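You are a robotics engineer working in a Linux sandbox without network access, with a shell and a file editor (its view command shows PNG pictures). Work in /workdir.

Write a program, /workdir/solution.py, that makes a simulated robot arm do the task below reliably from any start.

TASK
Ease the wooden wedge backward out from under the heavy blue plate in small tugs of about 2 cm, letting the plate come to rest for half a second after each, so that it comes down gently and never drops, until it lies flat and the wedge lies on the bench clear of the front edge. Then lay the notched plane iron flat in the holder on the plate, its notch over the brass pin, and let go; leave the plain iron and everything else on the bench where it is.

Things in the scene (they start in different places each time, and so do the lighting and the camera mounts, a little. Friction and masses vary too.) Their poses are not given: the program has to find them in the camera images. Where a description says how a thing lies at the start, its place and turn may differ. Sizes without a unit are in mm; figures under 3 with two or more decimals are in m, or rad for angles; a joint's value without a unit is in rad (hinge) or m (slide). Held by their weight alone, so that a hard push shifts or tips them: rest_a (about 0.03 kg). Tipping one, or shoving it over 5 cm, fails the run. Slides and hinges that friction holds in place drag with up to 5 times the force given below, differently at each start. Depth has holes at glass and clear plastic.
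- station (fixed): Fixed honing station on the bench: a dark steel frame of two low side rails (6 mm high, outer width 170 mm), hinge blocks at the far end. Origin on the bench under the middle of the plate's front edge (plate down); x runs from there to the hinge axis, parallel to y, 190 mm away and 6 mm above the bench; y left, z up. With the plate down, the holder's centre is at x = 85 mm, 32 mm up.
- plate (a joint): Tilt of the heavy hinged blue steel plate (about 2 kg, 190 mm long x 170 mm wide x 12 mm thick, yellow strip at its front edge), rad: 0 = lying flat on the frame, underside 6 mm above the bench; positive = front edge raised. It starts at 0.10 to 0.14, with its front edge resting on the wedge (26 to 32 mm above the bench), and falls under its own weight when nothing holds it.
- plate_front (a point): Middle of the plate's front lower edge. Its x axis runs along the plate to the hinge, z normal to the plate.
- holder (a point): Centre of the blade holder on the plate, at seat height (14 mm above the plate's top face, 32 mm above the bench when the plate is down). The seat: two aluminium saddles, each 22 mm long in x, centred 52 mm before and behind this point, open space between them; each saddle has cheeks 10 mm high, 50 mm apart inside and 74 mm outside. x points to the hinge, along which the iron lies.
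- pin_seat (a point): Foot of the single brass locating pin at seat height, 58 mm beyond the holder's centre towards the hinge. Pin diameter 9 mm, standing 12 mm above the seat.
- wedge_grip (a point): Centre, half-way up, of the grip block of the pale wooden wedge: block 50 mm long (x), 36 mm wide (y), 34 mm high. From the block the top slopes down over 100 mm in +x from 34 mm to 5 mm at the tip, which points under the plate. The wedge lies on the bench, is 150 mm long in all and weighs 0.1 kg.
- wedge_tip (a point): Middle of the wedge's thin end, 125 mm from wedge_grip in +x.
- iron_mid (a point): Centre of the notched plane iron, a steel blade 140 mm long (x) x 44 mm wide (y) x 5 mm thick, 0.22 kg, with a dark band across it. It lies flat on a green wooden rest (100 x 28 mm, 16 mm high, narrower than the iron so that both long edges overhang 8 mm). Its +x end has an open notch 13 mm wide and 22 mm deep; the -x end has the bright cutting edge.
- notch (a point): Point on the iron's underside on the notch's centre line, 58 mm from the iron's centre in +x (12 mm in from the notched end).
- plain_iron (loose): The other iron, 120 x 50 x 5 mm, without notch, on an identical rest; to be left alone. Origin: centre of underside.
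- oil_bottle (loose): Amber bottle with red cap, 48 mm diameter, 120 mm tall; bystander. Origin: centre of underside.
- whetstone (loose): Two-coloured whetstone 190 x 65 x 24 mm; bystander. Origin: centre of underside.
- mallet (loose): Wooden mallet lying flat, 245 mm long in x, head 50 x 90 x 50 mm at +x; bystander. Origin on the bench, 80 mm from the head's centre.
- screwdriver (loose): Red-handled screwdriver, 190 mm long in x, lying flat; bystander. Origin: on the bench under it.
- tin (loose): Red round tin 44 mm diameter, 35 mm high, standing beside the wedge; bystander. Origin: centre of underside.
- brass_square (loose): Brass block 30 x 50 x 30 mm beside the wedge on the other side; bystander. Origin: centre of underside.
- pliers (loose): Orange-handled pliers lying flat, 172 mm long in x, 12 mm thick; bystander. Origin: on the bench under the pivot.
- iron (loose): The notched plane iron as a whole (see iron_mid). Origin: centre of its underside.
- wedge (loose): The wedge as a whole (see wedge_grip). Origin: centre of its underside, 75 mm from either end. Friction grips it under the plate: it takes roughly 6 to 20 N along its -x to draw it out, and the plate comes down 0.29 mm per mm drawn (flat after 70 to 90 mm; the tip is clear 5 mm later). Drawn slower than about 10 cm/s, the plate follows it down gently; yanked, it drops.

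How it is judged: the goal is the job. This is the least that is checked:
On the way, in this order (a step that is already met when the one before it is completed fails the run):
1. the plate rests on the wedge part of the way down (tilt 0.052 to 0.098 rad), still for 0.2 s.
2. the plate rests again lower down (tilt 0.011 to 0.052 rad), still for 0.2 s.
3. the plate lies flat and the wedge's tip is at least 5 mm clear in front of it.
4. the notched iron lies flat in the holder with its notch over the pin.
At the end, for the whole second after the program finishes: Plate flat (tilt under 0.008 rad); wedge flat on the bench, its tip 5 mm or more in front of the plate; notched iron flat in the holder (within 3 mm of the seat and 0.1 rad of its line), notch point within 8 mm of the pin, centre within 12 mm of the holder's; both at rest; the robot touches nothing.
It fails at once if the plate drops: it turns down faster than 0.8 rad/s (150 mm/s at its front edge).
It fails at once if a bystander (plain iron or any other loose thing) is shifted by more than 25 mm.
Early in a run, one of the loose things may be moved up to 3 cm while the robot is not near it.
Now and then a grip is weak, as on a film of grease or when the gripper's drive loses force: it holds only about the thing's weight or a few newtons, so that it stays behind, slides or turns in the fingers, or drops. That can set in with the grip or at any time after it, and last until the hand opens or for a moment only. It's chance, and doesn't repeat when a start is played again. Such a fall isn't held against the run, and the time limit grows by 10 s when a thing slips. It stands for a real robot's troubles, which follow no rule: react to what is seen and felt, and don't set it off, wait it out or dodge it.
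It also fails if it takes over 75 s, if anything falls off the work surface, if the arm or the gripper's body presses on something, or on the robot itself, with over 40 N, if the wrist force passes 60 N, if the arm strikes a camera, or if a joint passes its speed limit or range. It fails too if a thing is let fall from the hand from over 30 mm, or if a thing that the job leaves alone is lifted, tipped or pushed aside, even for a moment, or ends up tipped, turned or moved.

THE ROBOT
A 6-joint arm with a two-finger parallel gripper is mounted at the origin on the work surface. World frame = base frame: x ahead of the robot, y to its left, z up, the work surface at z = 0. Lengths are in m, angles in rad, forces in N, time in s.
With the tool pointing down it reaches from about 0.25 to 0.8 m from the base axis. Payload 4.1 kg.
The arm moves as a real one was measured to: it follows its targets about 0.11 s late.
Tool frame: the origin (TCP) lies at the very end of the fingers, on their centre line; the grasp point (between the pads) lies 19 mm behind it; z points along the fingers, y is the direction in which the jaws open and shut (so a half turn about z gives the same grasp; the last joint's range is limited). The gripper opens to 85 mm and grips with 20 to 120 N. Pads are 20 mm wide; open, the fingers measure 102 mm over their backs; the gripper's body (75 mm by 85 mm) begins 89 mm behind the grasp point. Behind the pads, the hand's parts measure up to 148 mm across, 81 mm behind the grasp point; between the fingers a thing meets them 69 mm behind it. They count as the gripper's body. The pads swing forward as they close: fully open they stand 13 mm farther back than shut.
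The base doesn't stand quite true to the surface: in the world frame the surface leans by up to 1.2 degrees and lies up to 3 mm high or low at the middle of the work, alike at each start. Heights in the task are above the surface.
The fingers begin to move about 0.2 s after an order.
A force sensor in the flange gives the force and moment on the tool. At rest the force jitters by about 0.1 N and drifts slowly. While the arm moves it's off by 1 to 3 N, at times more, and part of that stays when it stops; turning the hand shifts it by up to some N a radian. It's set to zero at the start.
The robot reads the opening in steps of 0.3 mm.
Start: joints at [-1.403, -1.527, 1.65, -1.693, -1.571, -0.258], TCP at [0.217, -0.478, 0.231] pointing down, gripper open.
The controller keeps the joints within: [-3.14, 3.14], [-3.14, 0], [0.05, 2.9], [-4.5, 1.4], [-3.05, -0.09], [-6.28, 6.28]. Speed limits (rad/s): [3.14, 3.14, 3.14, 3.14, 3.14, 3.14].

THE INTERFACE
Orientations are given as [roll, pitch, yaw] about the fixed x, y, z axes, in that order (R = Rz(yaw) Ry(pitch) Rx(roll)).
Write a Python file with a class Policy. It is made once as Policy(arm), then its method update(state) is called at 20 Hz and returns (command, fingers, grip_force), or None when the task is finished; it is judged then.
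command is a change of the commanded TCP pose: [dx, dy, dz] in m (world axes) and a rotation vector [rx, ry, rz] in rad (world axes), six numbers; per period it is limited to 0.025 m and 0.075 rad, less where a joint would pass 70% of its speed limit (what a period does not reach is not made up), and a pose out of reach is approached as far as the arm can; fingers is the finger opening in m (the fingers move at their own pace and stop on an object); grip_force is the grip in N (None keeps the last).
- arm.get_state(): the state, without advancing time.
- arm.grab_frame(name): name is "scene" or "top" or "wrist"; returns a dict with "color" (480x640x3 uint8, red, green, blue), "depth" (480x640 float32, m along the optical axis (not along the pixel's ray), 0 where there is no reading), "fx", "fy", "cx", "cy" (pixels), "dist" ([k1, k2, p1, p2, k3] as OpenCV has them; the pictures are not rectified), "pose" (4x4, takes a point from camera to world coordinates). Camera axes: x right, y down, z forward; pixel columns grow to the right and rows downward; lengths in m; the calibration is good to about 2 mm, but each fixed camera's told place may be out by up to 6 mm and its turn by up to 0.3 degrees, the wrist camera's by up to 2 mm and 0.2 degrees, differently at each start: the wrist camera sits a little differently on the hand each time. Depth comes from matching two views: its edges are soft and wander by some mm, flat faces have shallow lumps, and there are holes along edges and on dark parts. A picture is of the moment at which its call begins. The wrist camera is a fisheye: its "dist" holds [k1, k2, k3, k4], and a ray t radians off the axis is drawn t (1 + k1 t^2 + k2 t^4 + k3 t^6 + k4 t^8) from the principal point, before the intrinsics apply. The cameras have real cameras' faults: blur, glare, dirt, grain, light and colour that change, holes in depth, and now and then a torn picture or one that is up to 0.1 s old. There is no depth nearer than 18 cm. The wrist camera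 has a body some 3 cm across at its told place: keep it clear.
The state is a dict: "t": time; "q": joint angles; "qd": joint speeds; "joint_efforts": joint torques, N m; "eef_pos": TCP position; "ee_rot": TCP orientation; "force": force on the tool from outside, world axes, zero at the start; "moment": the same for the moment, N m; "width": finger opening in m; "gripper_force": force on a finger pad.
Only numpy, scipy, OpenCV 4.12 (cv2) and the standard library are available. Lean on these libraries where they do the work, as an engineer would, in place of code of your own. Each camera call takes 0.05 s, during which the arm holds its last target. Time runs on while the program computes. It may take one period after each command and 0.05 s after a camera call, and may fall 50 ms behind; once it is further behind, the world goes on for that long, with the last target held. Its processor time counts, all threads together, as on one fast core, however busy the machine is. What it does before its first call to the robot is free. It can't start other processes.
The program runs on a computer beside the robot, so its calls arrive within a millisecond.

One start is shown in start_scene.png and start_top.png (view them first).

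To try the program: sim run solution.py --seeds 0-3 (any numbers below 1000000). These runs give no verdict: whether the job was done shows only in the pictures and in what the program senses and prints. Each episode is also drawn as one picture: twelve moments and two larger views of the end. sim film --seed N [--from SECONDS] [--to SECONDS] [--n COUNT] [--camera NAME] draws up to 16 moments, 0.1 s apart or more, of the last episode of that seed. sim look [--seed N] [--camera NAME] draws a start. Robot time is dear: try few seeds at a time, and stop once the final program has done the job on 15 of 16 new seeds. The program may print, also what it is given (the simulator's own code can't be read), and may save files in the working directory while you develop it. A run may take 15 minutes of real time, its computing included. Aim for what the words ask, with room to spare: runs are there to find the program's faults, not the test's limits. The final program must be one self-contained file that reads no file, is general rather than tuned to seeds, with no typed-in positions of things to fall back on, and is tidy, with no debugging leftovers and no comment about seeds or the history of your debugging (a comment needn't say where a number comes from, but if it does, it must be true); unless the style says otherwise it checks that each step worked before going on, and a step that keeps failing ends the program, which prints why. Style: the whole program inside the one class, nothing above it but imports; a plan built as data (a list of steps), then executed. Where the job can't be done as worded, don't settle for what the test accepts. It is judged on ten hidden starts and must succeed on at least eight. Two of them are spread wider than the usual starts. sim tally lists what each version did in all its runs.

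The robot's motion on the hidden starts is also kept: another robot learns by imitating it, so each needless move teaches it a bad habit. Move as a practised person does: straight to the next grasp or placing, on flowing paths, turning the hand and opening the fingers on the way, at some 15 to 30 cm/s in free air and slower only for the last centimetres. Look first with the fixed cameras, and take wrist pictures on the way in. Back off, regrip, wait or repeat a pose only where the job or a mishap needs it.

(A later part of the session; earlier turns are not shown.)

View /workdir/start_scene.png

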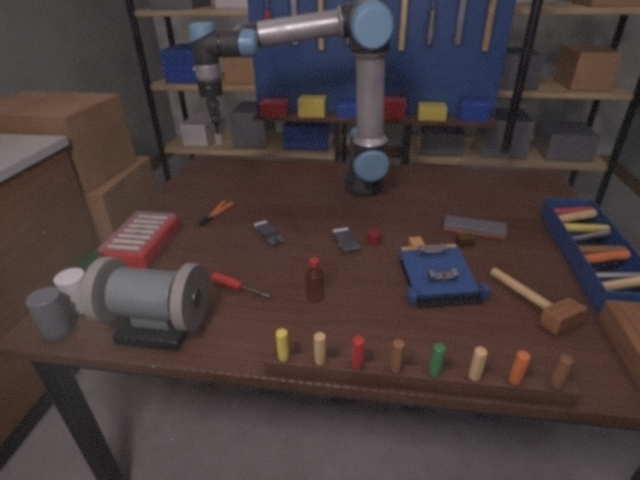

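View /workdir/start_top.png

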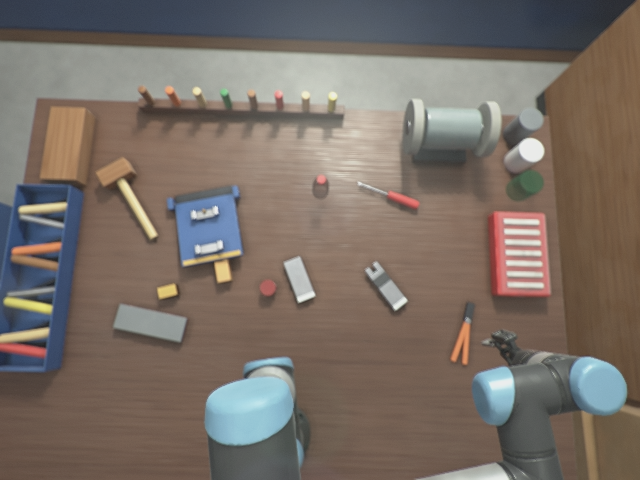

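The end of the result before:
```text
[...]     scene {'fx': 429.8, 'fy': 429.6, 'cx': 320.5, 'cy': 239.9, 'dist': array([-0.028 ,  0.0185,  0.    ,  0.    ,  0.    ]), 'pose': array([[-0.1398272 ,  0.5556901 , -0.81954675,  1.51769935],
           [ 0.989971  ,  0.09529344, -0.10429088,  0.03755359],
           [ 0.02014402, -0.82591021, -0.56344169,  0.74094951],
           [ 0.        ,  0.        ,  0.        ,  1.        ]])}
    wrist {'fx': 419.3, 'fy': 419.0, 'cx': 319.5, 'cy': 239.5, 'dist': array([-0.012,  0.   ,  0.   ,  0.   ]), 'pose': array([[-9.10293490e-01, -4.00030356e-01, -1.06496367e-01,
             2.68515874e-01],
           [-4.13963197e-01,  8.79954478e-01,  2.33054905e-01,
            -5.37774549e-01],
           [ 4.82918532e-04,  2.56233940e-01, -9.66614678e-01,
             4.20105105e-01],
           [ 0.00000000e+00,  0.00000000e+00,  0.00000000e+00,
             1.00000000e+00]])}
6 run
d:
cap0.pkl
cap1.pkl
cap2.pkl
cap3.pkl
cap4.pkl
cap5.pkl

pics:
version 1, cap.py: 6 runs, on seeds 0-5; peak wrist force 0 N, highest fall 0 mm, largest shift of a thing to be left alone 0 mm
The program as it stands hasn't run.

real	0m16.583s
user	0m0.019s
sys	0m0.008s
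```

```bash
cd /workdir; cat > v.py <<'E'
import numpy as np, pickle, cv2
rows=[]
for k in range(6):
    st,fr=pickle.load(open(f'd/cap{k}.pkl','rb'))
    rows.append(cv2.resize(fr['top'][0]['color'][60:400,60:560],None,fx=1.5,fy=1.5,interpolation=cv2.INTER_CUBIC))
cv2.imwrite('pics/a.png',np.vstack([np.hstack(rows[i:i+2]) for i in (0,2,4)])[...,::-1])
st,fr=pickle.load(open(f'd/cap3.pkl','rb'))
f=fr['top'][0]
v,u=np.mgrid[:480,:640]
d=f['depth'];P=np.stack([(u-f['cx'])/f['fx']*d,(v-f['cy'])/f['fy']*d,d],-1)@f['pose'][:3,:3].T+f['pose'][:3,3]
h=cv2.applyColorMap(np.clip((P[...,2]+.02)/.08*255,0,255).astype(np.uint8),cv2.COLORMAP_TURBO);h[d==0]=0
a=np.vstack([f['color'][150:370,90:480,::-1],h[150:370,90:480]])
cv2.imwrite('pics/b.png',cv2.resize(a,None,fx=3,fy=3,interpolation=cv2.INTER_CUBIC))
cv2.imwrite('pics/c.png',fr['wrist'][0]['color'][...,::-1])
E
python3 v.py
```

View /workdir/pics/a.png

View /workdir/pics/b.png

View /workdir/pics/c.png

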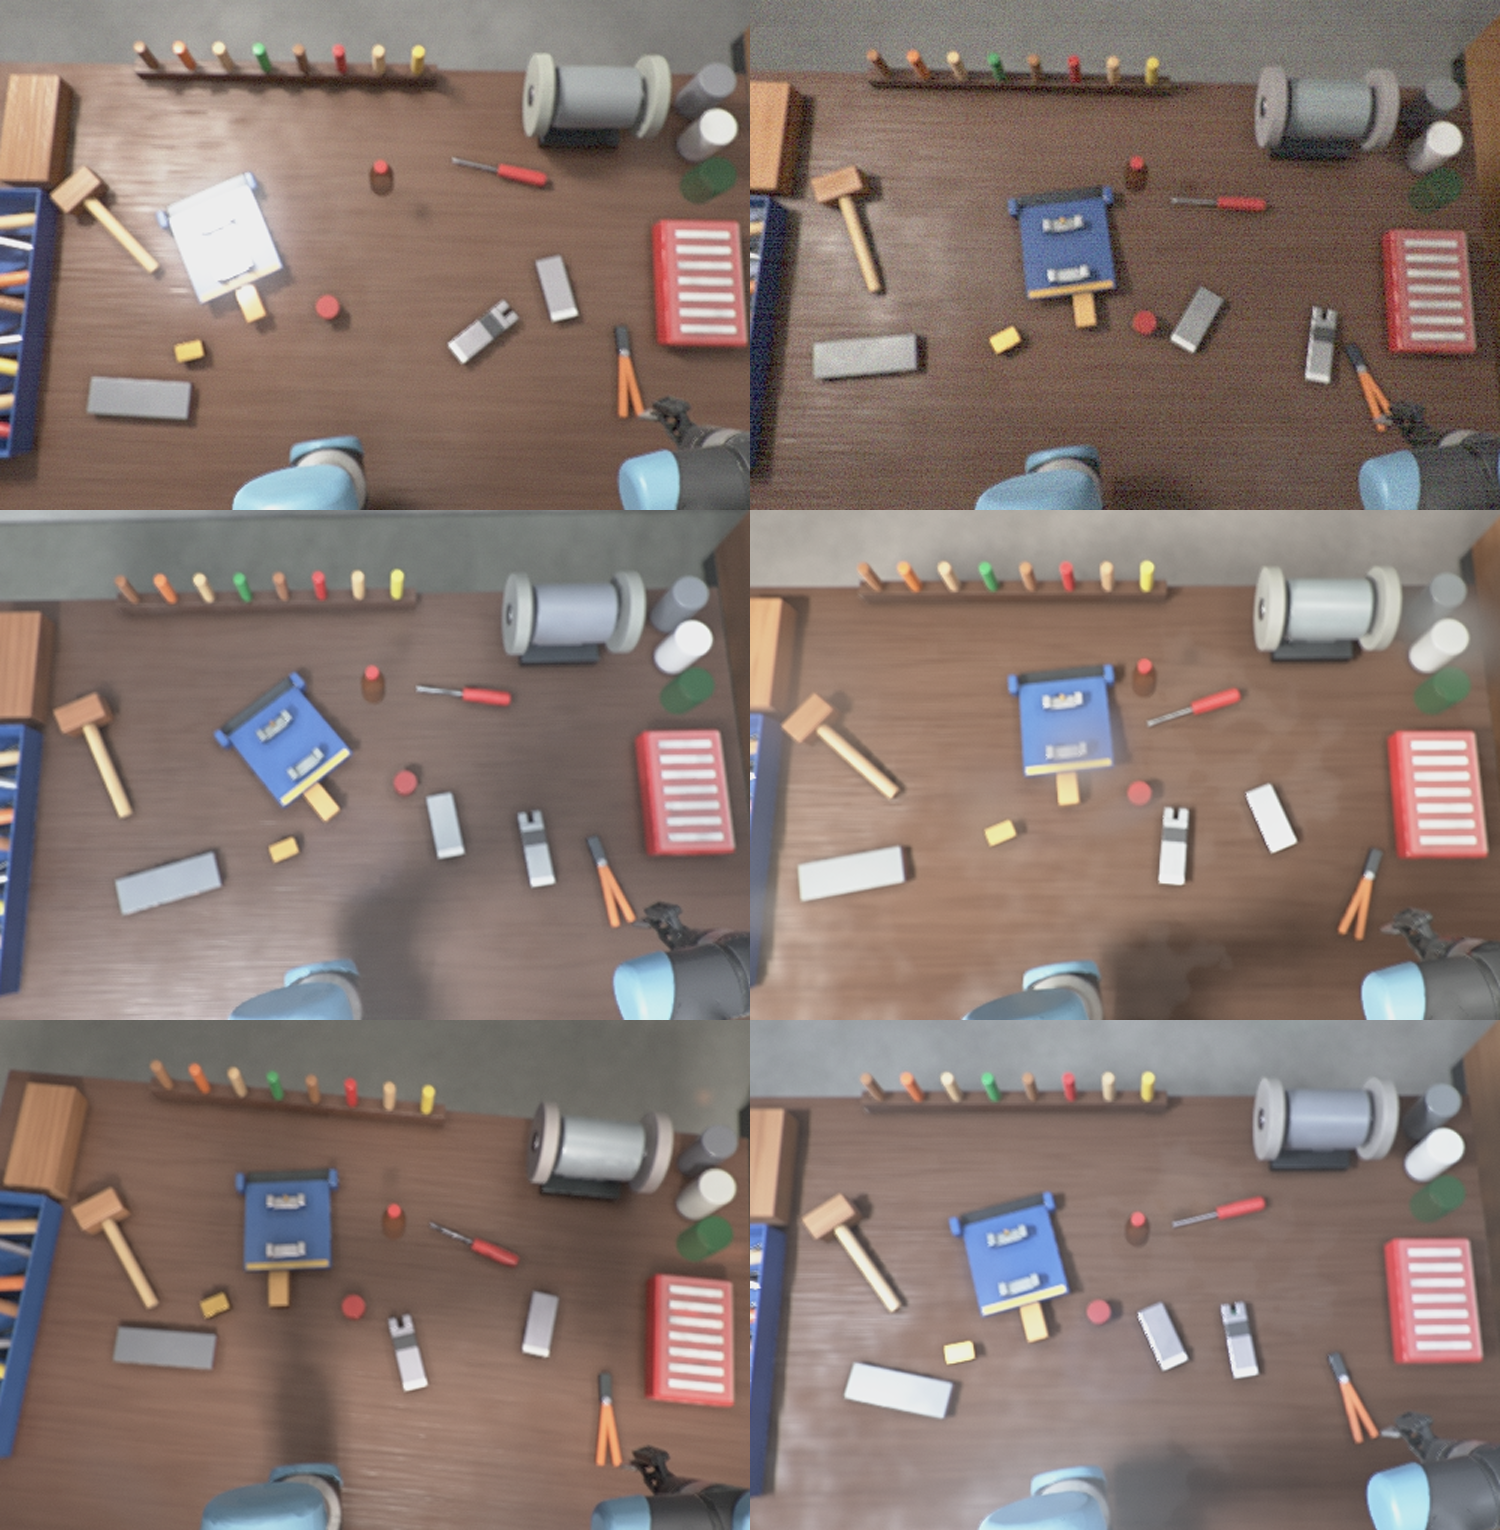

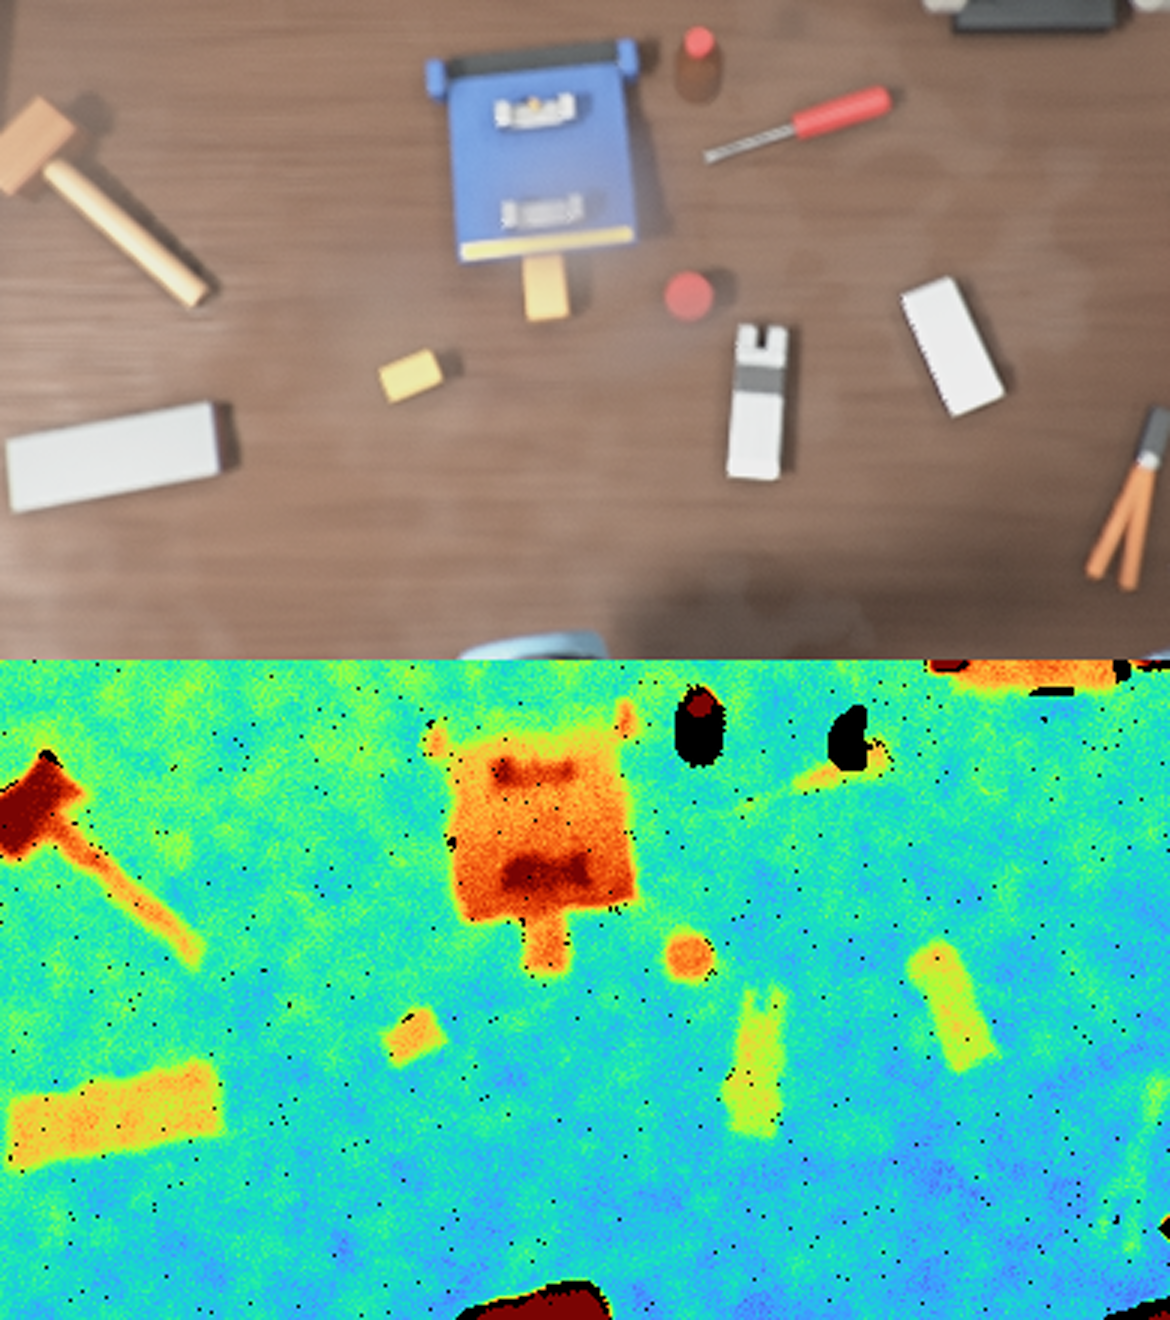

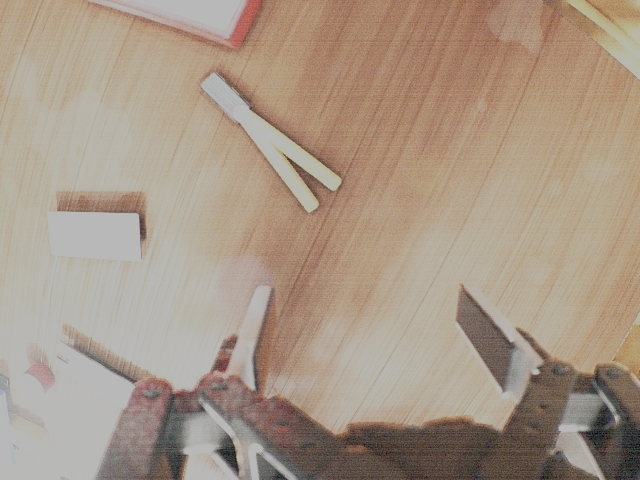

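```bash
cd /workdir; cat > v.py <<'E'
import numpy as np, pickle, cv2
from scipy.spatial.transform import Rotation as R
def cloud(f,fish):
    v,u=np.mgrid[:480,:640]
    K=np.array([[f['fx'],0,f['cx']],[0,f['fy'],f['cy']],[0,0,1]])
    p=np.stack([u,v],-1).reshape(-1,1,2).astype(float)
    r=(cv2.fisheye.undistortPoints(p,K,f['dist']) if fish else cv2.undistortPoints(p,K,f['dist'])).reshape(480,640,2)
    d=f['depth'];return np.dstack([r*d[...,None],d])@f['pose'][:3,:3].T+f['pose'][:3,3]
rows=[]
for k in range(6):
    st,fr=pickle.load(open(f'd/cap{k}.pkl','rb'))
    f=fr['wrist'][0];P=cloud(f,1)
    h=cv2.applyColorMap(np.clip((P[...,2]+.02)/.05*255,0,255).astype(np.uint8),cv2.COLORMAP_TURBO);h[f['depth']==0]=0
    rows.append(cv2.resize(np.hstack([f['color'][...,::-1],h]),None,fx=.7,fy=.7))
    for n in fr:
        f=fr[n][0];P=cloud(f,n=='wrist')[f['depth']>0]
        m=(abs(P[:,2])<.025)&(P[:,0]>.2)&(P[:,0]<.8)&(abs(P[:,1])<.55);P=P[m];A=np.c_[P[:,:2]-[.5,0],np.ones(len(P))];w=np.ones(len(P),bool)
        for t in(.01,.006,.005,.004,.004):
            c=np.linalg.lstsq(A[w],P[w,2],rcond=None)[0];w=abs(A@c-P[:,2])<t
        print(k,n,c.round(4),(A@c-P[:,2])[w].std().round(4))
    T=np.eye(4);T[:3,:3]=R.from_euler('xyz',st['ee_rot']).as_matrix();T[:3,3]=st['eef_pos']
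print((np.linalg.inv(T)@fr['wrist'][0]['pose']).round(4))
cv2.imwrite('pics/a.png',np.vstack([np.hstack(rows[i:i+2]) for i in (0,2,4)]))
E
python3 v.py
```

View /workdir/pics/a.png

```text
0 top [0.0145 0.0014 0.0013] 0.0021
0 scene [ 0.0186  0.0018 -0.0041] 0.002
0 wrist [0.0108 0.0076 0.0011] 0.001
1 top [0.0192 0.004  0.0073] 0.0021
1 scene [ 0.0153  0.0095 -0.0068] 0.0021
1 wrist [ 0.0085  0.0055 -0.0029] 0.001
2 top [ 0.0145  0.0096 -0.0081] 0.0021
2 scene [ 0.0172  0.0074 -0.0013] 0.0021
2 wrist [ 0.0102  0.0079 -0.0003] 0.001
3 top [0.016  0.0052 0.0063] 0.0021
3 scene [0.0117 0.0083 0.0131] 0.002
3 wrist [0.0122 0.0079 0.0032] 0.001
4 top [ 0.0153  0.0034 -0.0011] 0.0021
4 scene [0.0124 0.0053 0.0043] 0.002
4 wrist [ 0.0101  0.0071 -0.001 ] 0.001
5 top [0.0147 0.0048 0.0045] 0.0021
5 scene [0.0128 0.0026 0.0009] 0.002
5 wrist [ 0.0099  0.0054 -0.0004] 0.001
[[ 1.000e-03 -9.666e-01 -2.561e-01  7.570e-02]
 [ 1.000e+00  8.000e-04  7.000e-04 -2.240e-02]
 [-5.000e-04 -2.561e-01  9.666e-01 -1.890e-01]
 [ 0.000e+00  0.000e+00  0.000e+00  1.000e+00]]
```

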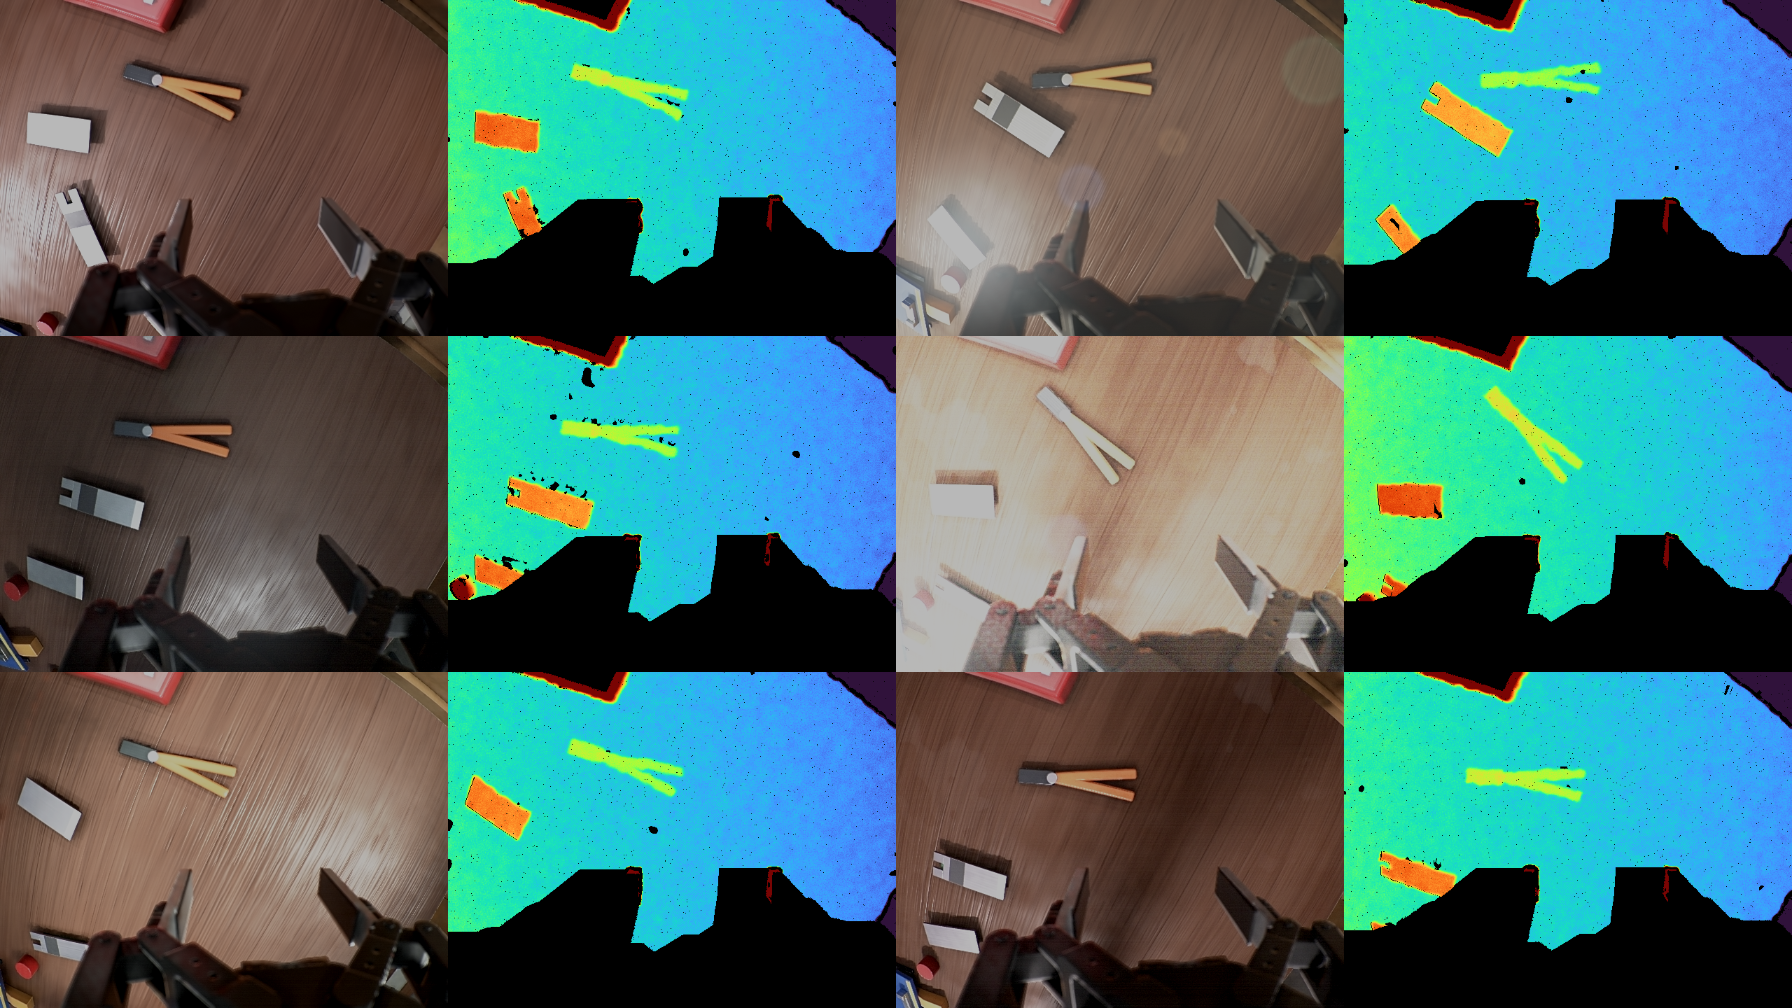

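```bash
cd /workdir; cat > p0.py <<'E'
import numpy as np, cv2, pickle, os
from scipy.spatial.transform import Rotation as Rot
class Policy:
    def __init__(s, arm):
        s.arm=arm; s.rays={}; s.gen=None; s.log=[]; s.frames=[]
    def view(s,name,f):
        if name not in s.rays:
            K=np.array([[f['fx'],0,f['cx']],[0,f['fy'],f['cy']],[0,0,1]])
            k=2 if name=='wrist' else 1
            v,u=np.mgrid[:480:k,:640:k]
            p=np.stack([u,v],-1).reshape(-1,1,2).astype(np.float32)
            r=(cv2.fisheye.undistortPoints if name=='wrist' else cv2.undistortPoints)(p,K,np.asarray(f['dist'],float))
            s.rays[name]=np.c_[r[:,0],np.ones(len(r))].astype(np.float32),k
        r,k=s.rays[name]; d=f['depth'][::k,::k].ravel()
        P=(r*d[:,None])[d>0]@f['pose'][:3,:3].T+f['pose'][:3,3]
        Q=P[::11]; Q=Q[(abs(Q[:,2])<.03)&(Q[:,0]>.15)&(np.hypot(Q[:,0],Q[:,1])<.85)]
        A=np.c_[Q[:,:2],np.ones(len(Q))]; c=np.array([0,0,np.median(Q[:,2])])
        for t in (.012,.006,.004,.004):
            w=abs(A@c-Q[:,2])<t; c=np.linalg.lstsq(A[w],Q[w,2],rcond=None)[0]
        P[:,2]-=P[:,:2]@c[:2]+c[2]
        return P,c
    def match(s,P,model,half,centre,reach,yaws,cell):
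        n=int((reach+half)/cell); N=2*n+1
        ij=np.round((P[:,:2]-centre)/cell).astype(int)+n
        ok=((ij>=0)&(ij<N)).all(1)&(P[:,2]<.15)
        k=ij[ok,0]*N+ij[ok,1]
        cnt=np.bincount(k,minlength=N*N); h=np.bincount(k,np.clip(P[ok,2],0,.07),N*N)/np.maximum(cnt,1)*1000
        img=np.stack([h*h,h,cnt>0],-1).reshape(N,N,3).astype(np.float32)
        m=int(half/cell); gx,gy=np.mgrid[-m:m+1,-m:m+1]*cell*1000
        best=[]
        for a in yaws:
            t,w=model(gx*np.cos(a)+gy*np.sin(a),gy*np.cos(a)-gx*np.sin(a))
            T=np.dstack([w,-2*w*t,w*(t*t-100)]).astype(np.float32)/np.float32(w.sum())
            v,_,(j,i),_=cv2.minMaxLoc(cv2.matchTemplate(img,T,cv2.TM_CCORR))
            best.append((v+100,*(centre+(np.array([i,j])+m-n)*cell),a))
        return np.array(min(best))
    @staticmethod
    def station(x,y):
        x=x+95;y=abs(y)
        t=((x>0)&(x<190)&(y<85))*(18+(190-x)*.12+(abs(abs(x-85)-52)<11)*(y<37)*(14+10*(y>25)))
        return t,1.*((x>-15)&(x<185)&(y<100)&~((x<0)&(y<55))&~((x>170)&(y>85)))
    @staticmethod
    def iron(x,y):
        y=abs(y)
        return 21.*((abs(x)<70)&(y<22)&~((x>48)&(y<6.5))),1.*((abs(x)<82)&(y<34))
    @staticmethod
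    def wedge(x,y):
        return 34.*((x>-25)&(abs(y)<18)),1.*((x>-40)&(x<22)&(abs(y)<34))
    def survey(s,f):
        P,c=s.view('top',f)
        a=s.match(P,s.station,.15,np.array([.5,0]),.5,np.arange(-np.pi,np.pi,np.pi/16),.01)
        a=s.match(P,s.station,.15,a[1:3],.02,a[3]+np.linspace(-.15,.15,11),.004)
        u=np.array([np.cos(a[3]),np.sin(a[3])])
        w=s.match(P,s.wedge,.055,a[1:3]-u*.14,.05,a[3]+np.linspace(-.25,.25,11),.004)
        i=s.match(P,s.iron,.09,np.array([.5,0]),.5,np.arange(0,np.pi,np.pi/20),.006)
        i=min((s.match(P,s.iron,.09,i[1:3],.012,i[3]+k+np.linspace(-.12,.12,7),.003) for k in (0,-np.pi)),key=lambda r:r[0])
        return a,w,i,c
    def go(s,p,yaw,T,grab=0,tag=''):
        a=s.cmd.copy();b=np.r_[p,yaw];n=int(T/.05)
        for k in range(1,n+1):
            u=k/n;u=u**3*(10-15*u+6*u*u)
            if grab and k%grab==0: s.snap(tag)
            yield a+(b-a)*u
    def snap(s,tag,n='wrist'):
        st=s.arm.get_state(); s.frames.append((tag,n,st,s.arm.grab_frame(n)))
    def run(s):
        s.snap('start','top'); a,w,i,c=s.survey(s.frames[0][3]); print(a,w,i,c,s.arm.get_state()['t'])
        s.est=(a,w,i)
        for tag,o in (('wedge',w),('holder',a),('iron',i)):
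            yield from s.go([o[1],o[2],.2],o[3],2.5 if tag=='wedge' else 1.6)
            yield from s.go([o[1],o[2],.085],o[3],1.0,4,tag)
            yield from s.go([o[1],o[2],.085],o[3],.3)
            s.snap(tag+'still');s.snap(tag,'top');s.snap(tag,'scene')
    def update(s,st):
        if s.gen is None:
            s.gen=s.run(); s.cmd=np.r_[st['eef_pos'],st['ee_rot'][2]]
        s.log.append((st,s.cmd.copy()))
        n=next(s.gen,None)
        if n is None:
            pickle.dump((s.est,s.frames,s.log),open('d/h_%d.pkl'%(s.frames[0][3]['pose'][2,3]*1e5),'wb'));return None
        d=n-s.cmd;s.cmd=n
        return np.r_[d[:3],0,0,d[3]],.066,None
E
cat > v.py <<'E'
from p0 import *
import time
cv2.setNumThreads(1)
p=Policy(None);np.set_printoptions(precision=3,suppress=True)
for k in range(6):
    st,fr=pickle.load(open(f'd/cap{k}.pkl','rb'))
    t=time.time();print(*p.survey(fr['top'][0]),time.time()-t)
E
OMP_NUM_THREADS=1 python3 v.py
```

```text
[42.903  0.564  0.26   0.453] [61.779  0.434  0.195  0.503] [37.307  0.398 -0.249 -0.902] [ 0.014  0.001 -0.006] 0.328035831451416
[40.031  0.58   0.054  0.136] [63.998  0.449  0.015  0.086] [44.245  0.401 -0.447 -0.08 ] [ 0.019  0.004 -0.002] 0.2780301570892334
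[42.193  0.61   0.124  0.679] [55.425  0.485  0.052  0.729] [46.128  0.395 -0.36   0.117] [ 0.014  0.009 -0.015] 0.32178306579589844
[39.483  0.646  0.054  0.12 ] [58.238  0.519  0.045  0.07 ] [49.645  0.458 -0.345 -2.827] [ 0.015  0.005 -0.001] 0.3551938533782959
[41.549  0.654  0.146  0.166] [64.845  0.508  0.147  0.166] [41.829  0.419 -0.12   0.394] [ 0.014  0.004 -0.008] 0.29562830924987793
[38.415  0.59   0.154  0.226] [57.428  0.454  0.111  0.326] [41.146  0.428 -0.282  0.157] [ 0.014  0.005 -0.003] 0.2850501537322998
```

```bash
cd /workdir; python3 - <<'E'
s=open('p0.py').read()
s=s.replace("            T=np.dstack","            t=cv2.GaussianBlur(t,(0,0),.0035/cell)\n            T=np.dstack")
s=s.replace("""        i=s.match(P,s.iron,.09,np.array([.5,0]),.5,np.arange(0,np.pi,np.pi/20),.006)
        i=min((s.match(P,s.iron,.09,i[1:3],.012,i[3]+k+np.linspace(-.12,.12,7),.003) for k in (0,-np.pi)),key=lambda r:r[0])
""","""        out=[];Q=P
        for _ in range(3):
            i=s.match(Q,s.iron,.09,np.array([.5,0]),.5,np.arange(0,np.pi,np.pi/16),.007)
            L=P[np.hypot(*(P[:,:2]-i[1:3]).T)<.12]
            r=[s.match(L,m,.09,i[1:3],.021,i[3]+k+np.linspace(-.15,.15,7),.003) for k,m in ((0,s.iron),(-np.pi,s.iron),(0,s.plain))]
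            print('  ',*r)
            b=min(r[:2],key=lambda r:r[0]);out.append((2*b[0]-r[2][0],b))
            Q=Q.copy();Q[np.hypot(*(Q[:,:2]-i[1:3]).T)<.06,2]=0
        i=min(out,key=lambda r:r[0])[1]
""")
s=s.replace("    def survey","""    @staticmethod
    def plain(x,y):
        y=abs(y)
        return 21.*((abs(x)<60)&(y<25)),1.*((abs(x)<82)&(y<34))
    def survey""")
open('p0.py','w').write(s)
E
OMP_NUM_THREADS=1 python3 v.py
```

```text
   [28.907  0.395 -0.248  2.21 ] [21.988  0.398 -0.251 -0.932] [34.134  0.392 -0.245  2.21 ]
   [42.081  0.5   -0.386  0.296] [41.232  0.482 -0.392 -2.895] [29.587  0.491 -0.392  0.246]
   [85.027  0.091  0.205  2.013] [85.14   0.091  0.202 -1.128] [84.742  0.085  0.214  2.063]
[25.233  0.56   0.26   0.453] [24.992  0.43   0.195  0.603] [21.988  0.398 -0.251 -0.932] [ 0.014  0.001 -0.006] 0.7262799739837646
   [29.923  0.402 -0.448 -0.05 ] [35.33   0.396 -0.448 -3.242] [39.173  0.393 -0.448 -0.05 ]
   [43.514  0.44  -0.203  2.603] [43.298  0.449 -0.206 -0.489] [31.578  0.443 -0.206  2.603]
   [72.887  0.678 -0.277  1.667] [77.18   0.681 -0.292 -1.474] [79.077  0.678 -0.283  1.717]
[24.277  0.58   0.054  0.136] [25.628  0.449  0.015 -0.114] [29.923  0.402 -0.448 -0.05 ] [ 0.019  0.004 -0.002] 0.6318724155426025
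   [31.005  0.448 -0.182  0.146] [33.211  0.439 -0.182 -2.995] [24.529  0.445 -0.182  0.146]
   [30.29   0.395 -0.36   0.146] [35.654  0.392 -0.36  -2.995] [39.242  0.386 -0.363  0.096]
   [73.289  0.713 -0.267  1.278] [74.235  0.707 -0.285 -1.863] [78.709  0.71  -0.279  1.278]
[24.235  0.61   0.12   0.649] [18.617  0.486  0.051  0.699] [30.29   0.395 -0.36   0.146] [ 0.014  0.009 -0.015] 0.6532459259033203
   [34.321  0.468 -0.34   0.343] [31.244  0.456 -0.346 -2.799] [24.485  0.462 -0.343  0.343]
   [20.099  0.409 -0.157 -0.1  ] [29.19   0.403 -0.154 -3.242] [25.407  0.4   -0.154 -0.1  ]
   [83.316  0.104  0.231  1.963] [83.446  0.107  0.222 -1.178] [84.433  0.101  0.231  1.963]
[22.575  0.646  0.054  0.12 ] [24.399  0.519  0.045  0.02 ] [20.099  0.409 -0.157 -0.1  ] [ 0.015  0.005 -0.001] 0.5608530044555664
   [23.364  0.419 -0.119  0.393] [33.607  0.413 -0.122 -2.749] [30.775  0.413 -0.122  0.393]
   [39.051  0.506 -0.378 -0.15 ] [40.734  0.497 -0.375 -3.242] [28.045  0.5   -0.375 -0.15 ]
   [70.425  0.644 -0.273  1.278] [66.391  0.638 -0.294 -1.863] [72.843  0.644 -0.282  1.278]
[25.3    0.654  0.146  0.166] [26.586  0.508  0.147  0.166] [23.364  0.419 -0.119  0.393] [ 0.014  0.004 -0.008] 0.5187177658081055
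   [22.439  0.427 -0.283  0.146] [25.401  0.424 -0.283 -2.995] [28.417  0.424 -0.283  0.146]
   [29.308  0.44  -0.13   0.443] [31.753  0.431 -0.133 -2.699] [19.294  0.434 -0.133  0.443]
   [91.148  0.329  0.339  1.571] [83.306  0.329  0.324 -1.571] [81.575  0.329  0.33   1.721]
[22.658  0.59   0.154  0.226] [20.366  0.454  0.111  0.426] [22.439  0.427 -0.283  0.146] [ 0.014  0.005 -0.003] 0.6307921409606934
```

```bash
cd /workdir; sed -i "s/print('  ',\*r)/pass/; s/        s.est=(a,w,i)/        w[3]=a[3]; s.est=(a,w,i)/" p0.py; sim run p0.py --seeds 0-3; cat > v.py <<'E'
import pickle,glob,cv2,numpy as np
for n,fn in enumerate(sorted(glob.glob('d/h_*'))):
    est,fr,log=pickle.load(open(fn,'rb'))
    a=[];b=[]
    for tag,cam,st,f in fr:
        if tag.endswith('still'):
            d=f['depth'];h=cv2.applyColorMap(np.clip((d-.2)/.13*255,0,255).astype(np.uint8),cv2.COLORMAP_TURBO);h[d==0]=0
            a.append(f['color'][...,::-1]);b.append(h)
    cv2.imwrite(f'pics/w{n}.png',np.vstack([np.hstack(a),np.hstack(b)]))
cv2.imwrite('pics/a.png',np.vstack([cv2.imread(f'pics/w{n}.png')[:480] for n in (1,2,3)]))
for st,c in log[::6]: print(round(st['t'],2),((st['eef_pos']-c[:3])*1000).round(2),round(st['ee_rot'][2]-c[3],4),st['force'].round(1),st['width'])
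E
python3 v.py
```

View /workdir/pics/w0.png

View /workdir/pics/a.png

```text
seed 0: ran (12.47 s, 0.47 s of it while the program computed)
  peaks (forces smoothed over 0.04 s; joint_speed as a share of its limit): {'wrist_N': 1.69, 'joint_speed': 0.34}
  printed:
    [22.57513428  0.646       0.054       0.12      ] [2.43988342e+01 5.19006791e-01 4.52402910e-02 2.00000000e-02] [20.09867859  0.409      -0.157      -0.1       ] [ 0.01536669  0.00545611 -0.00134377] 0.5167
seed 1: ran (12.6 s, 0.6 s of it while the program computed)
  peaks (forces smoothed over 0.04 s; joint_speed as a share of its limit): {'wrist_N': 1.7, 'joint_speed': 0.34}
  printed:
    [24.23535156  0.61        0.12        0.64904862] [18.61691284  0.48646771  0.05137997  0.69904862] [30.28983307  0.395      -0.36        0.14634954] [ 0.01444951  0.00928318 -0.01523418] 0.65
seed 2: ran (12.27 s, 0.28 s of it while the program computed)
  peaks (forces smoothed over 0.04 s; joint_speed as a share of its limit): {'wrist_N': 1.71, 'joint_speed': 0.31}
  printed:
    [24.27679443  0.58        0.054       0.13634954] [ 2.56284790e+01  4.49299369e-01  1.49701570e-02 -1.13650459e-01] [29.92341614  0.402      -0.448      -0.05      ] [ 0.01903529  0.00440471 -0.00213612] 0.325
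seed 3: ran (12.64 s, 0.64 s of it while the program computed)
  peaks (forces smoothed over 0.04 s; joint_speed as a share of its limit): {'wrist_N': 1.7, 'joint_speed': 0.46}
  printed:
    [25.23309326  0.56        0.26        0.45269908] [24.99185181  0.43010223  0.19476479  0.60269908] [21.9878006  0.398     -0.251     -0.9317477] [ 0.01447947  0.0012886  -0.00613485] 0.625
seed 0 drawn, picture: /workdir/pics/film_10_0.png
seed 1 drawn, picture: /workdir/pics/film_10_1.png
seed 2 drawn, picture: /workdir/pics/film_10_2.png
seed 3 drawn, picture: /workdir/pics/film_10_3.png
4 run
0.0 [0. 0. 0.] 0.0 [0. 0. 0.] 0.08532400000000001
0.93 [-1.98 -6.1   0.18] -0.0145 [-0.3 -1.4 -1.7] 0.07196000000000001
1.23 [ -7.43 -23.66   1.06] -0.056 [-0.8 -2.  -1. ] 0.066049
1.52 [-12.6  -41.54   2.12] -0.0986 [-1.4 -2.2 -1. ] 0.066049
1.82 [-15.32 -52.55   2.67] -0.1233 [-1.3 -0.4 -0.3] 0.066049
2.12 [-16.88 -58.32   2.83] -0.1205 [-1.8 -0.4 -0.5] 0.066049
2.42 [-13.86 -47.09   2.43] -0.0911 [-1.4 -0.8 -0.4] 0.066049
2.73 [ -8.6  -28.08   1.39] -0.047 [-0.9 -0.2 -1. ] 0.066049
3.02 [ -3.73 -11.7    0.49] -0.0088 [-1.6 -0.6 -1.1] 0.066049
3.38 [-2.53 -7.98  4.57] -0.0 [-2.2 -1.  -0.5] 0.066049
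3.73 [-2.12 -7.92 20.88] 0.0 [-1.3  0.7  0.9] 0.066049
4.12 [-2.8  -8.03  8.87] -0.0 [-2.  -0.9 -1.2] 0.066049
4.47 [-2.58 -7.99  0.49] -0.0 [-2.7 -0.6  0.2] 0.066049
4.92 [-3.34 -8.38 -0.34] -0.0001 [-2.8 -0.7 -0.4] 0.066049
5.22 [-10.95 -12.18  -7.07] -0.0 [-2.6 -1.1 -1.9] 0.066049
5.53 [-17.58 -15.61 -13.  ] -0.0 [-2.  -0.2 -1.6] 0.066049
5.83 [-16.63 -15.18 -12.21] 0.0 [-1.6 -0.2 -1.6] 0.066049
6.12 [ -8.98 -11.28  -5.42] 0.0 [-2.2 -0.7 -1.1] 0.066049
6.42 [-2.79 -8.12  0.23] 0.0 [-2.2 -0.6 -0.8] 0.066049
6.78 [-2.29 -7.92 15.07] 0.0 [-1.9 -0.4  0.7] 0.066049
7.17 [-2.39 -7.95 18.1 ] 0.0 [-2.2 -0.7  0.2] 0.066049
7.53 [-2.62 -8.    4.32] -0.0 [-1.4 -0.6 -1.1] 0.066049
7.88 [-2.54 -7.98  0.37] 0.0 [-1.7 -0.3 -0.1] 0.066049
8.32 [ 2.35  7.66 -3.24] 0.0421 [-1.7  0.9 -1.5] 0.066049
8.62 [ 13.5   40.54 -10.48] 0.1323 [-1.3  1.4 -0.9] 0.066049
8.93 [ 25.48  76.67 -18.52] 0.1808 [-0.1 -0.6 -1.3] 0.066049
9.22 [ 27.02  81.52 -19.74] 0.1425 [-0.8 -0.1 -1. ] 0.066049
9.53 [ 15.77  48.97 -12.47] 0.0517 [-1.1 -1.1 -0.1] 0.066049
9.88 [12.54 39.51 -6.12] 0.0255 [-0.6 -0.2 -0.2] 0.066049
10.22 [12.83 39.23 10.19] 0.0255 [ 0.1 -0.8  0.7] 0.066049
10.62 [12.31 39.69 -1.81] 0.0254 [-0.3 -1.  -1.8] 0.066049
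10.97 [ 12.48  39.54 -10.2 ] 0.0254 [-0.4 -0.  -0.4] 0.066049
```

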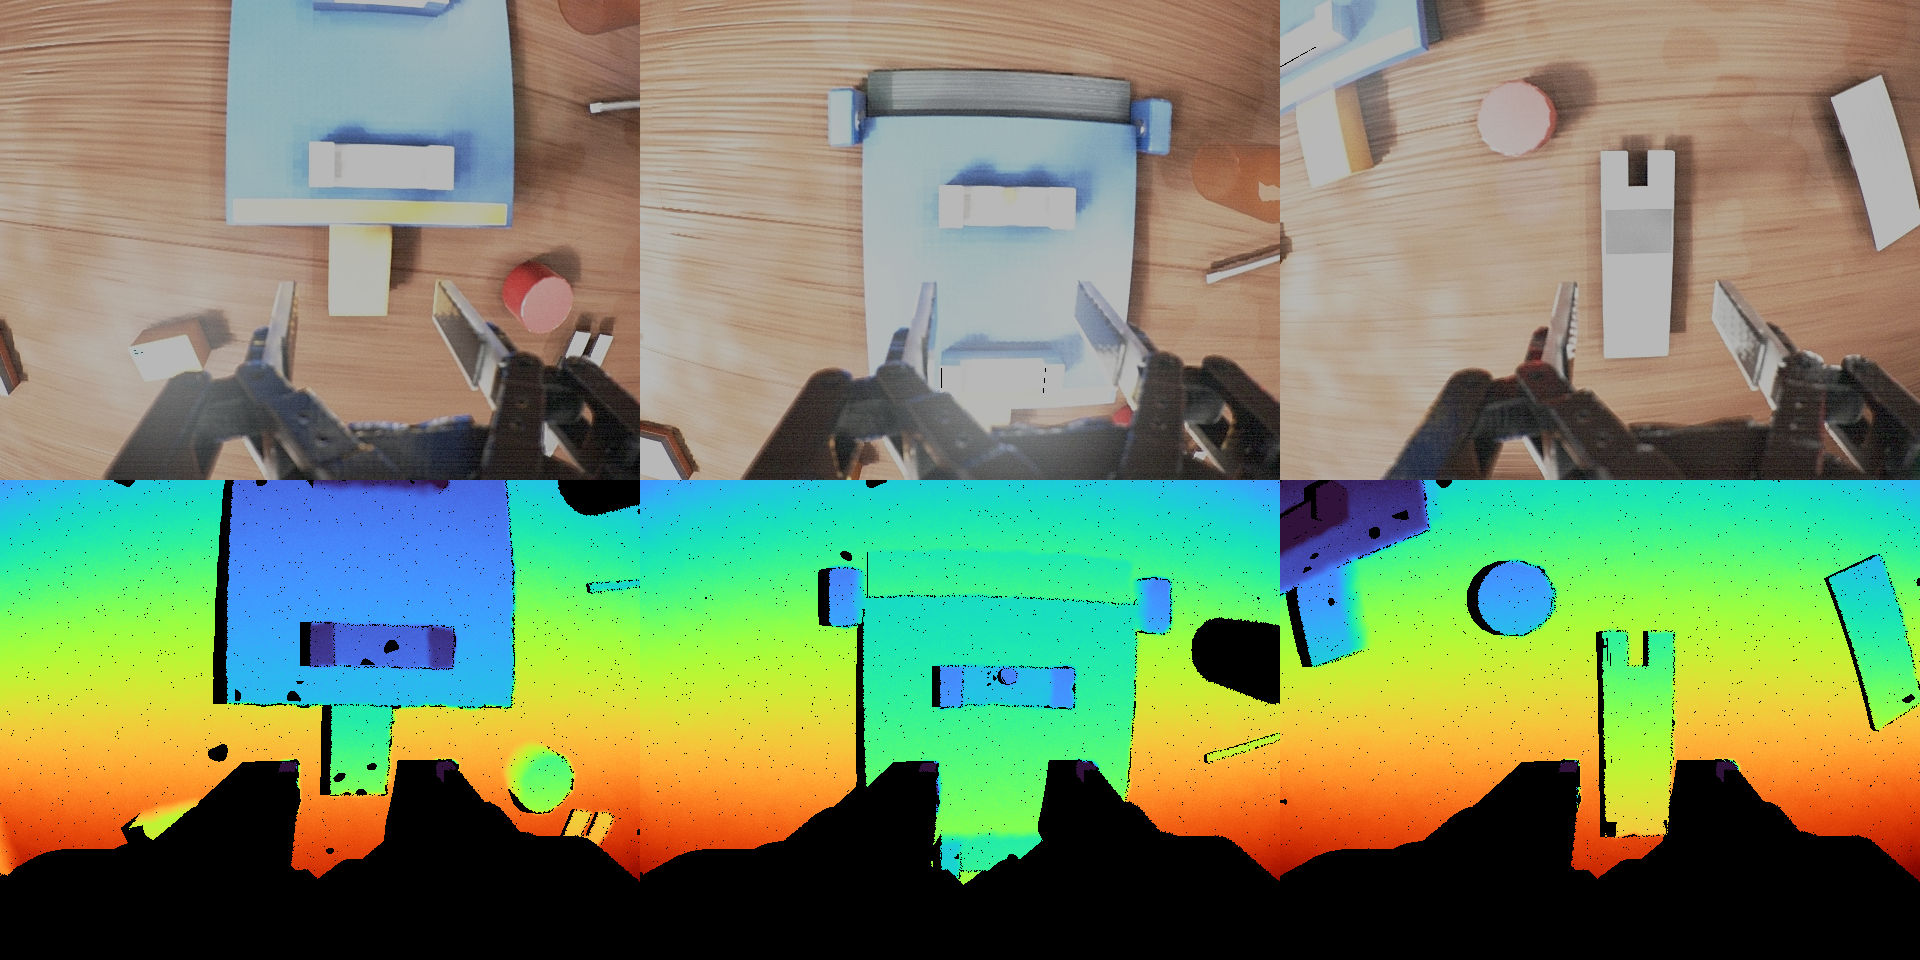

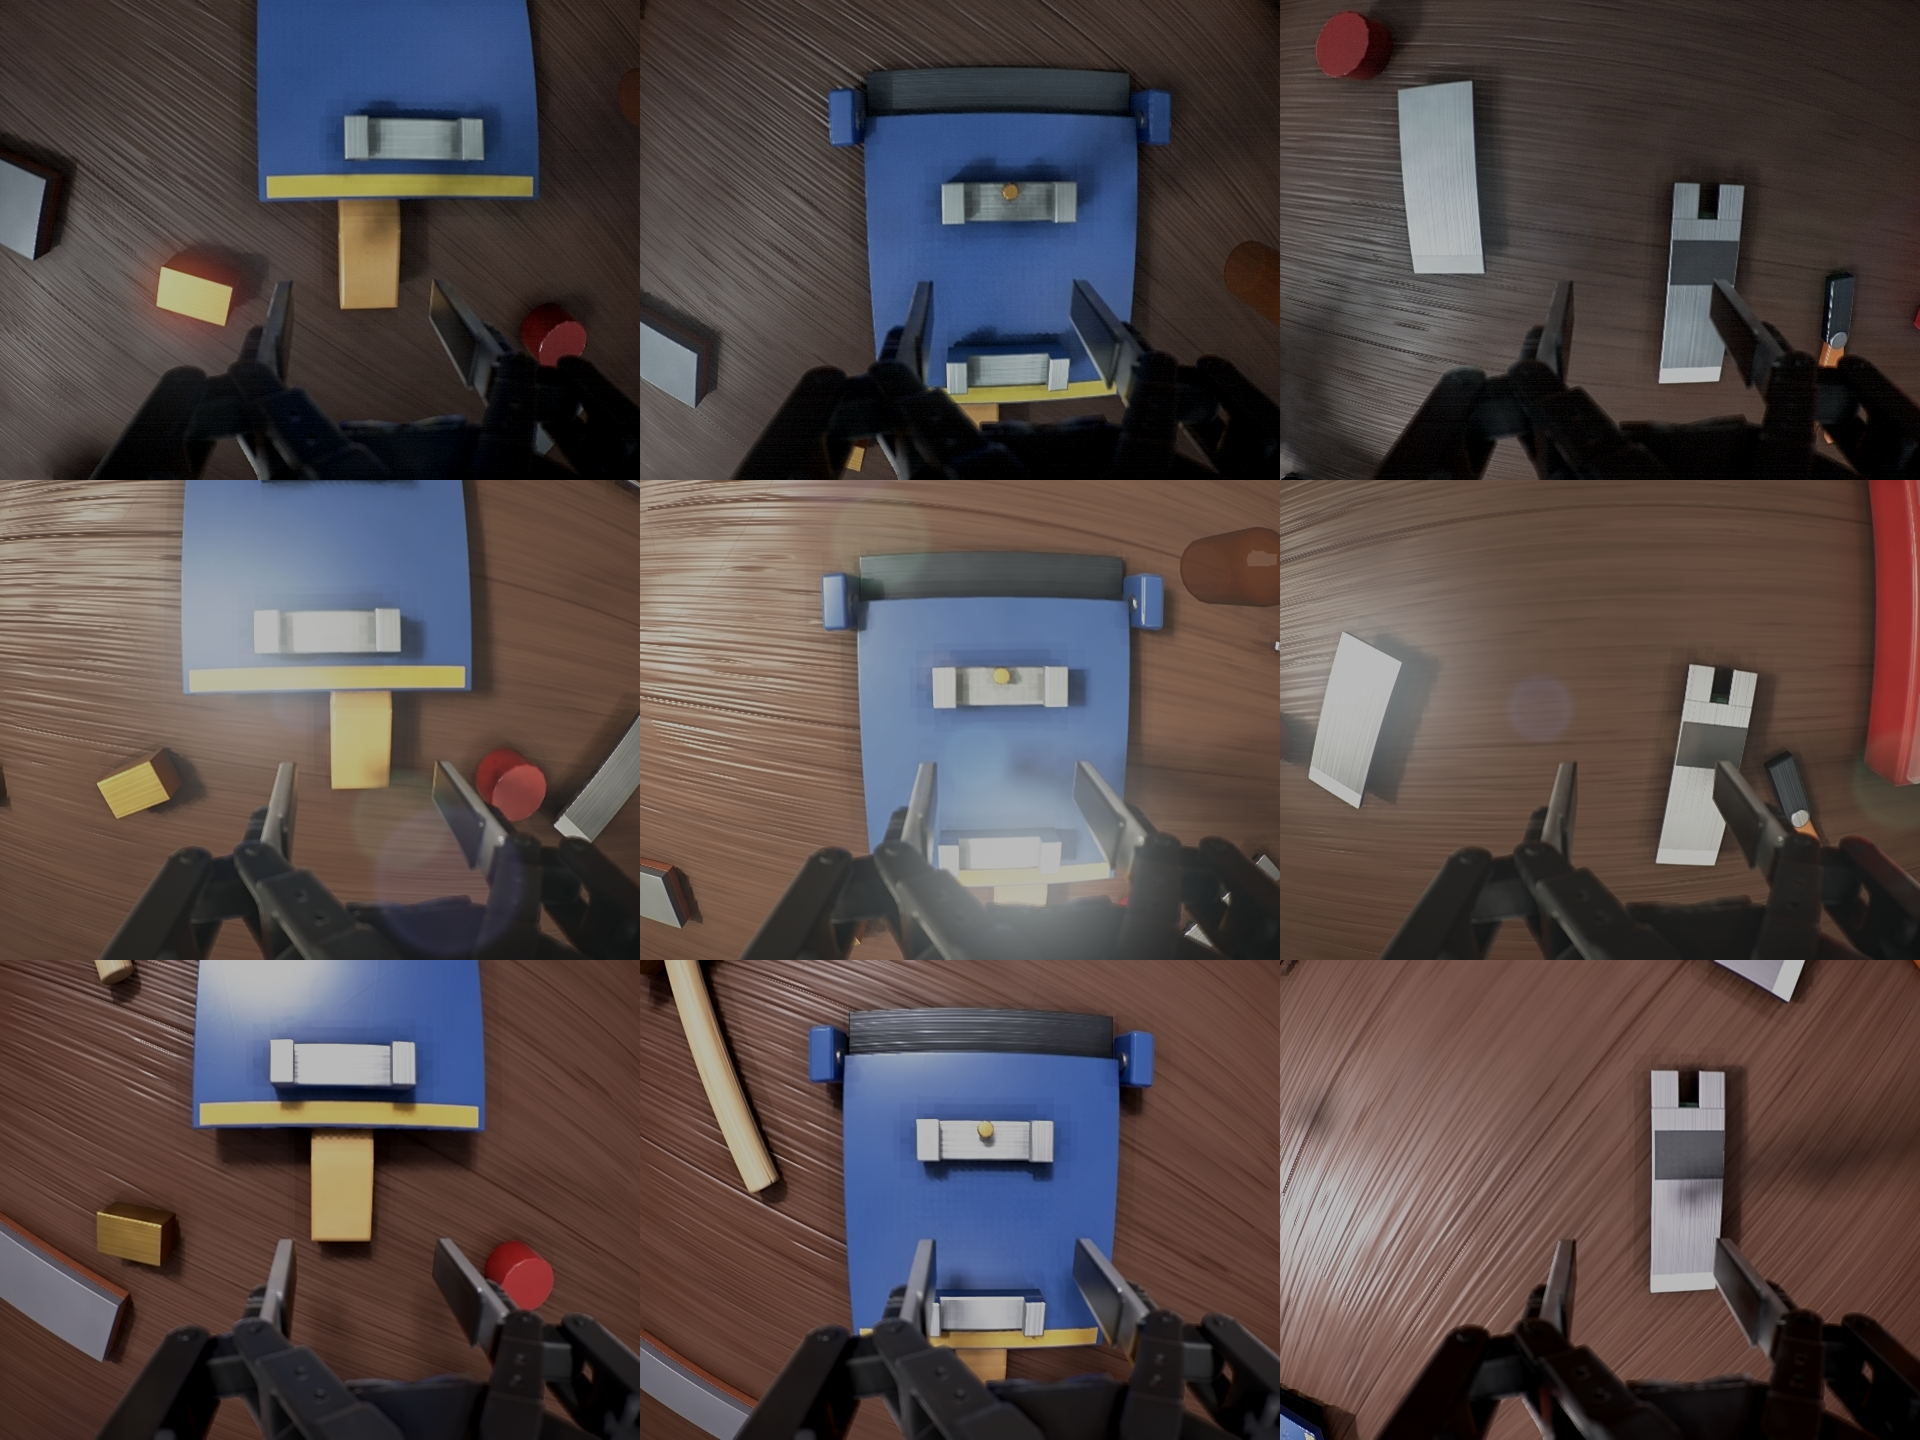

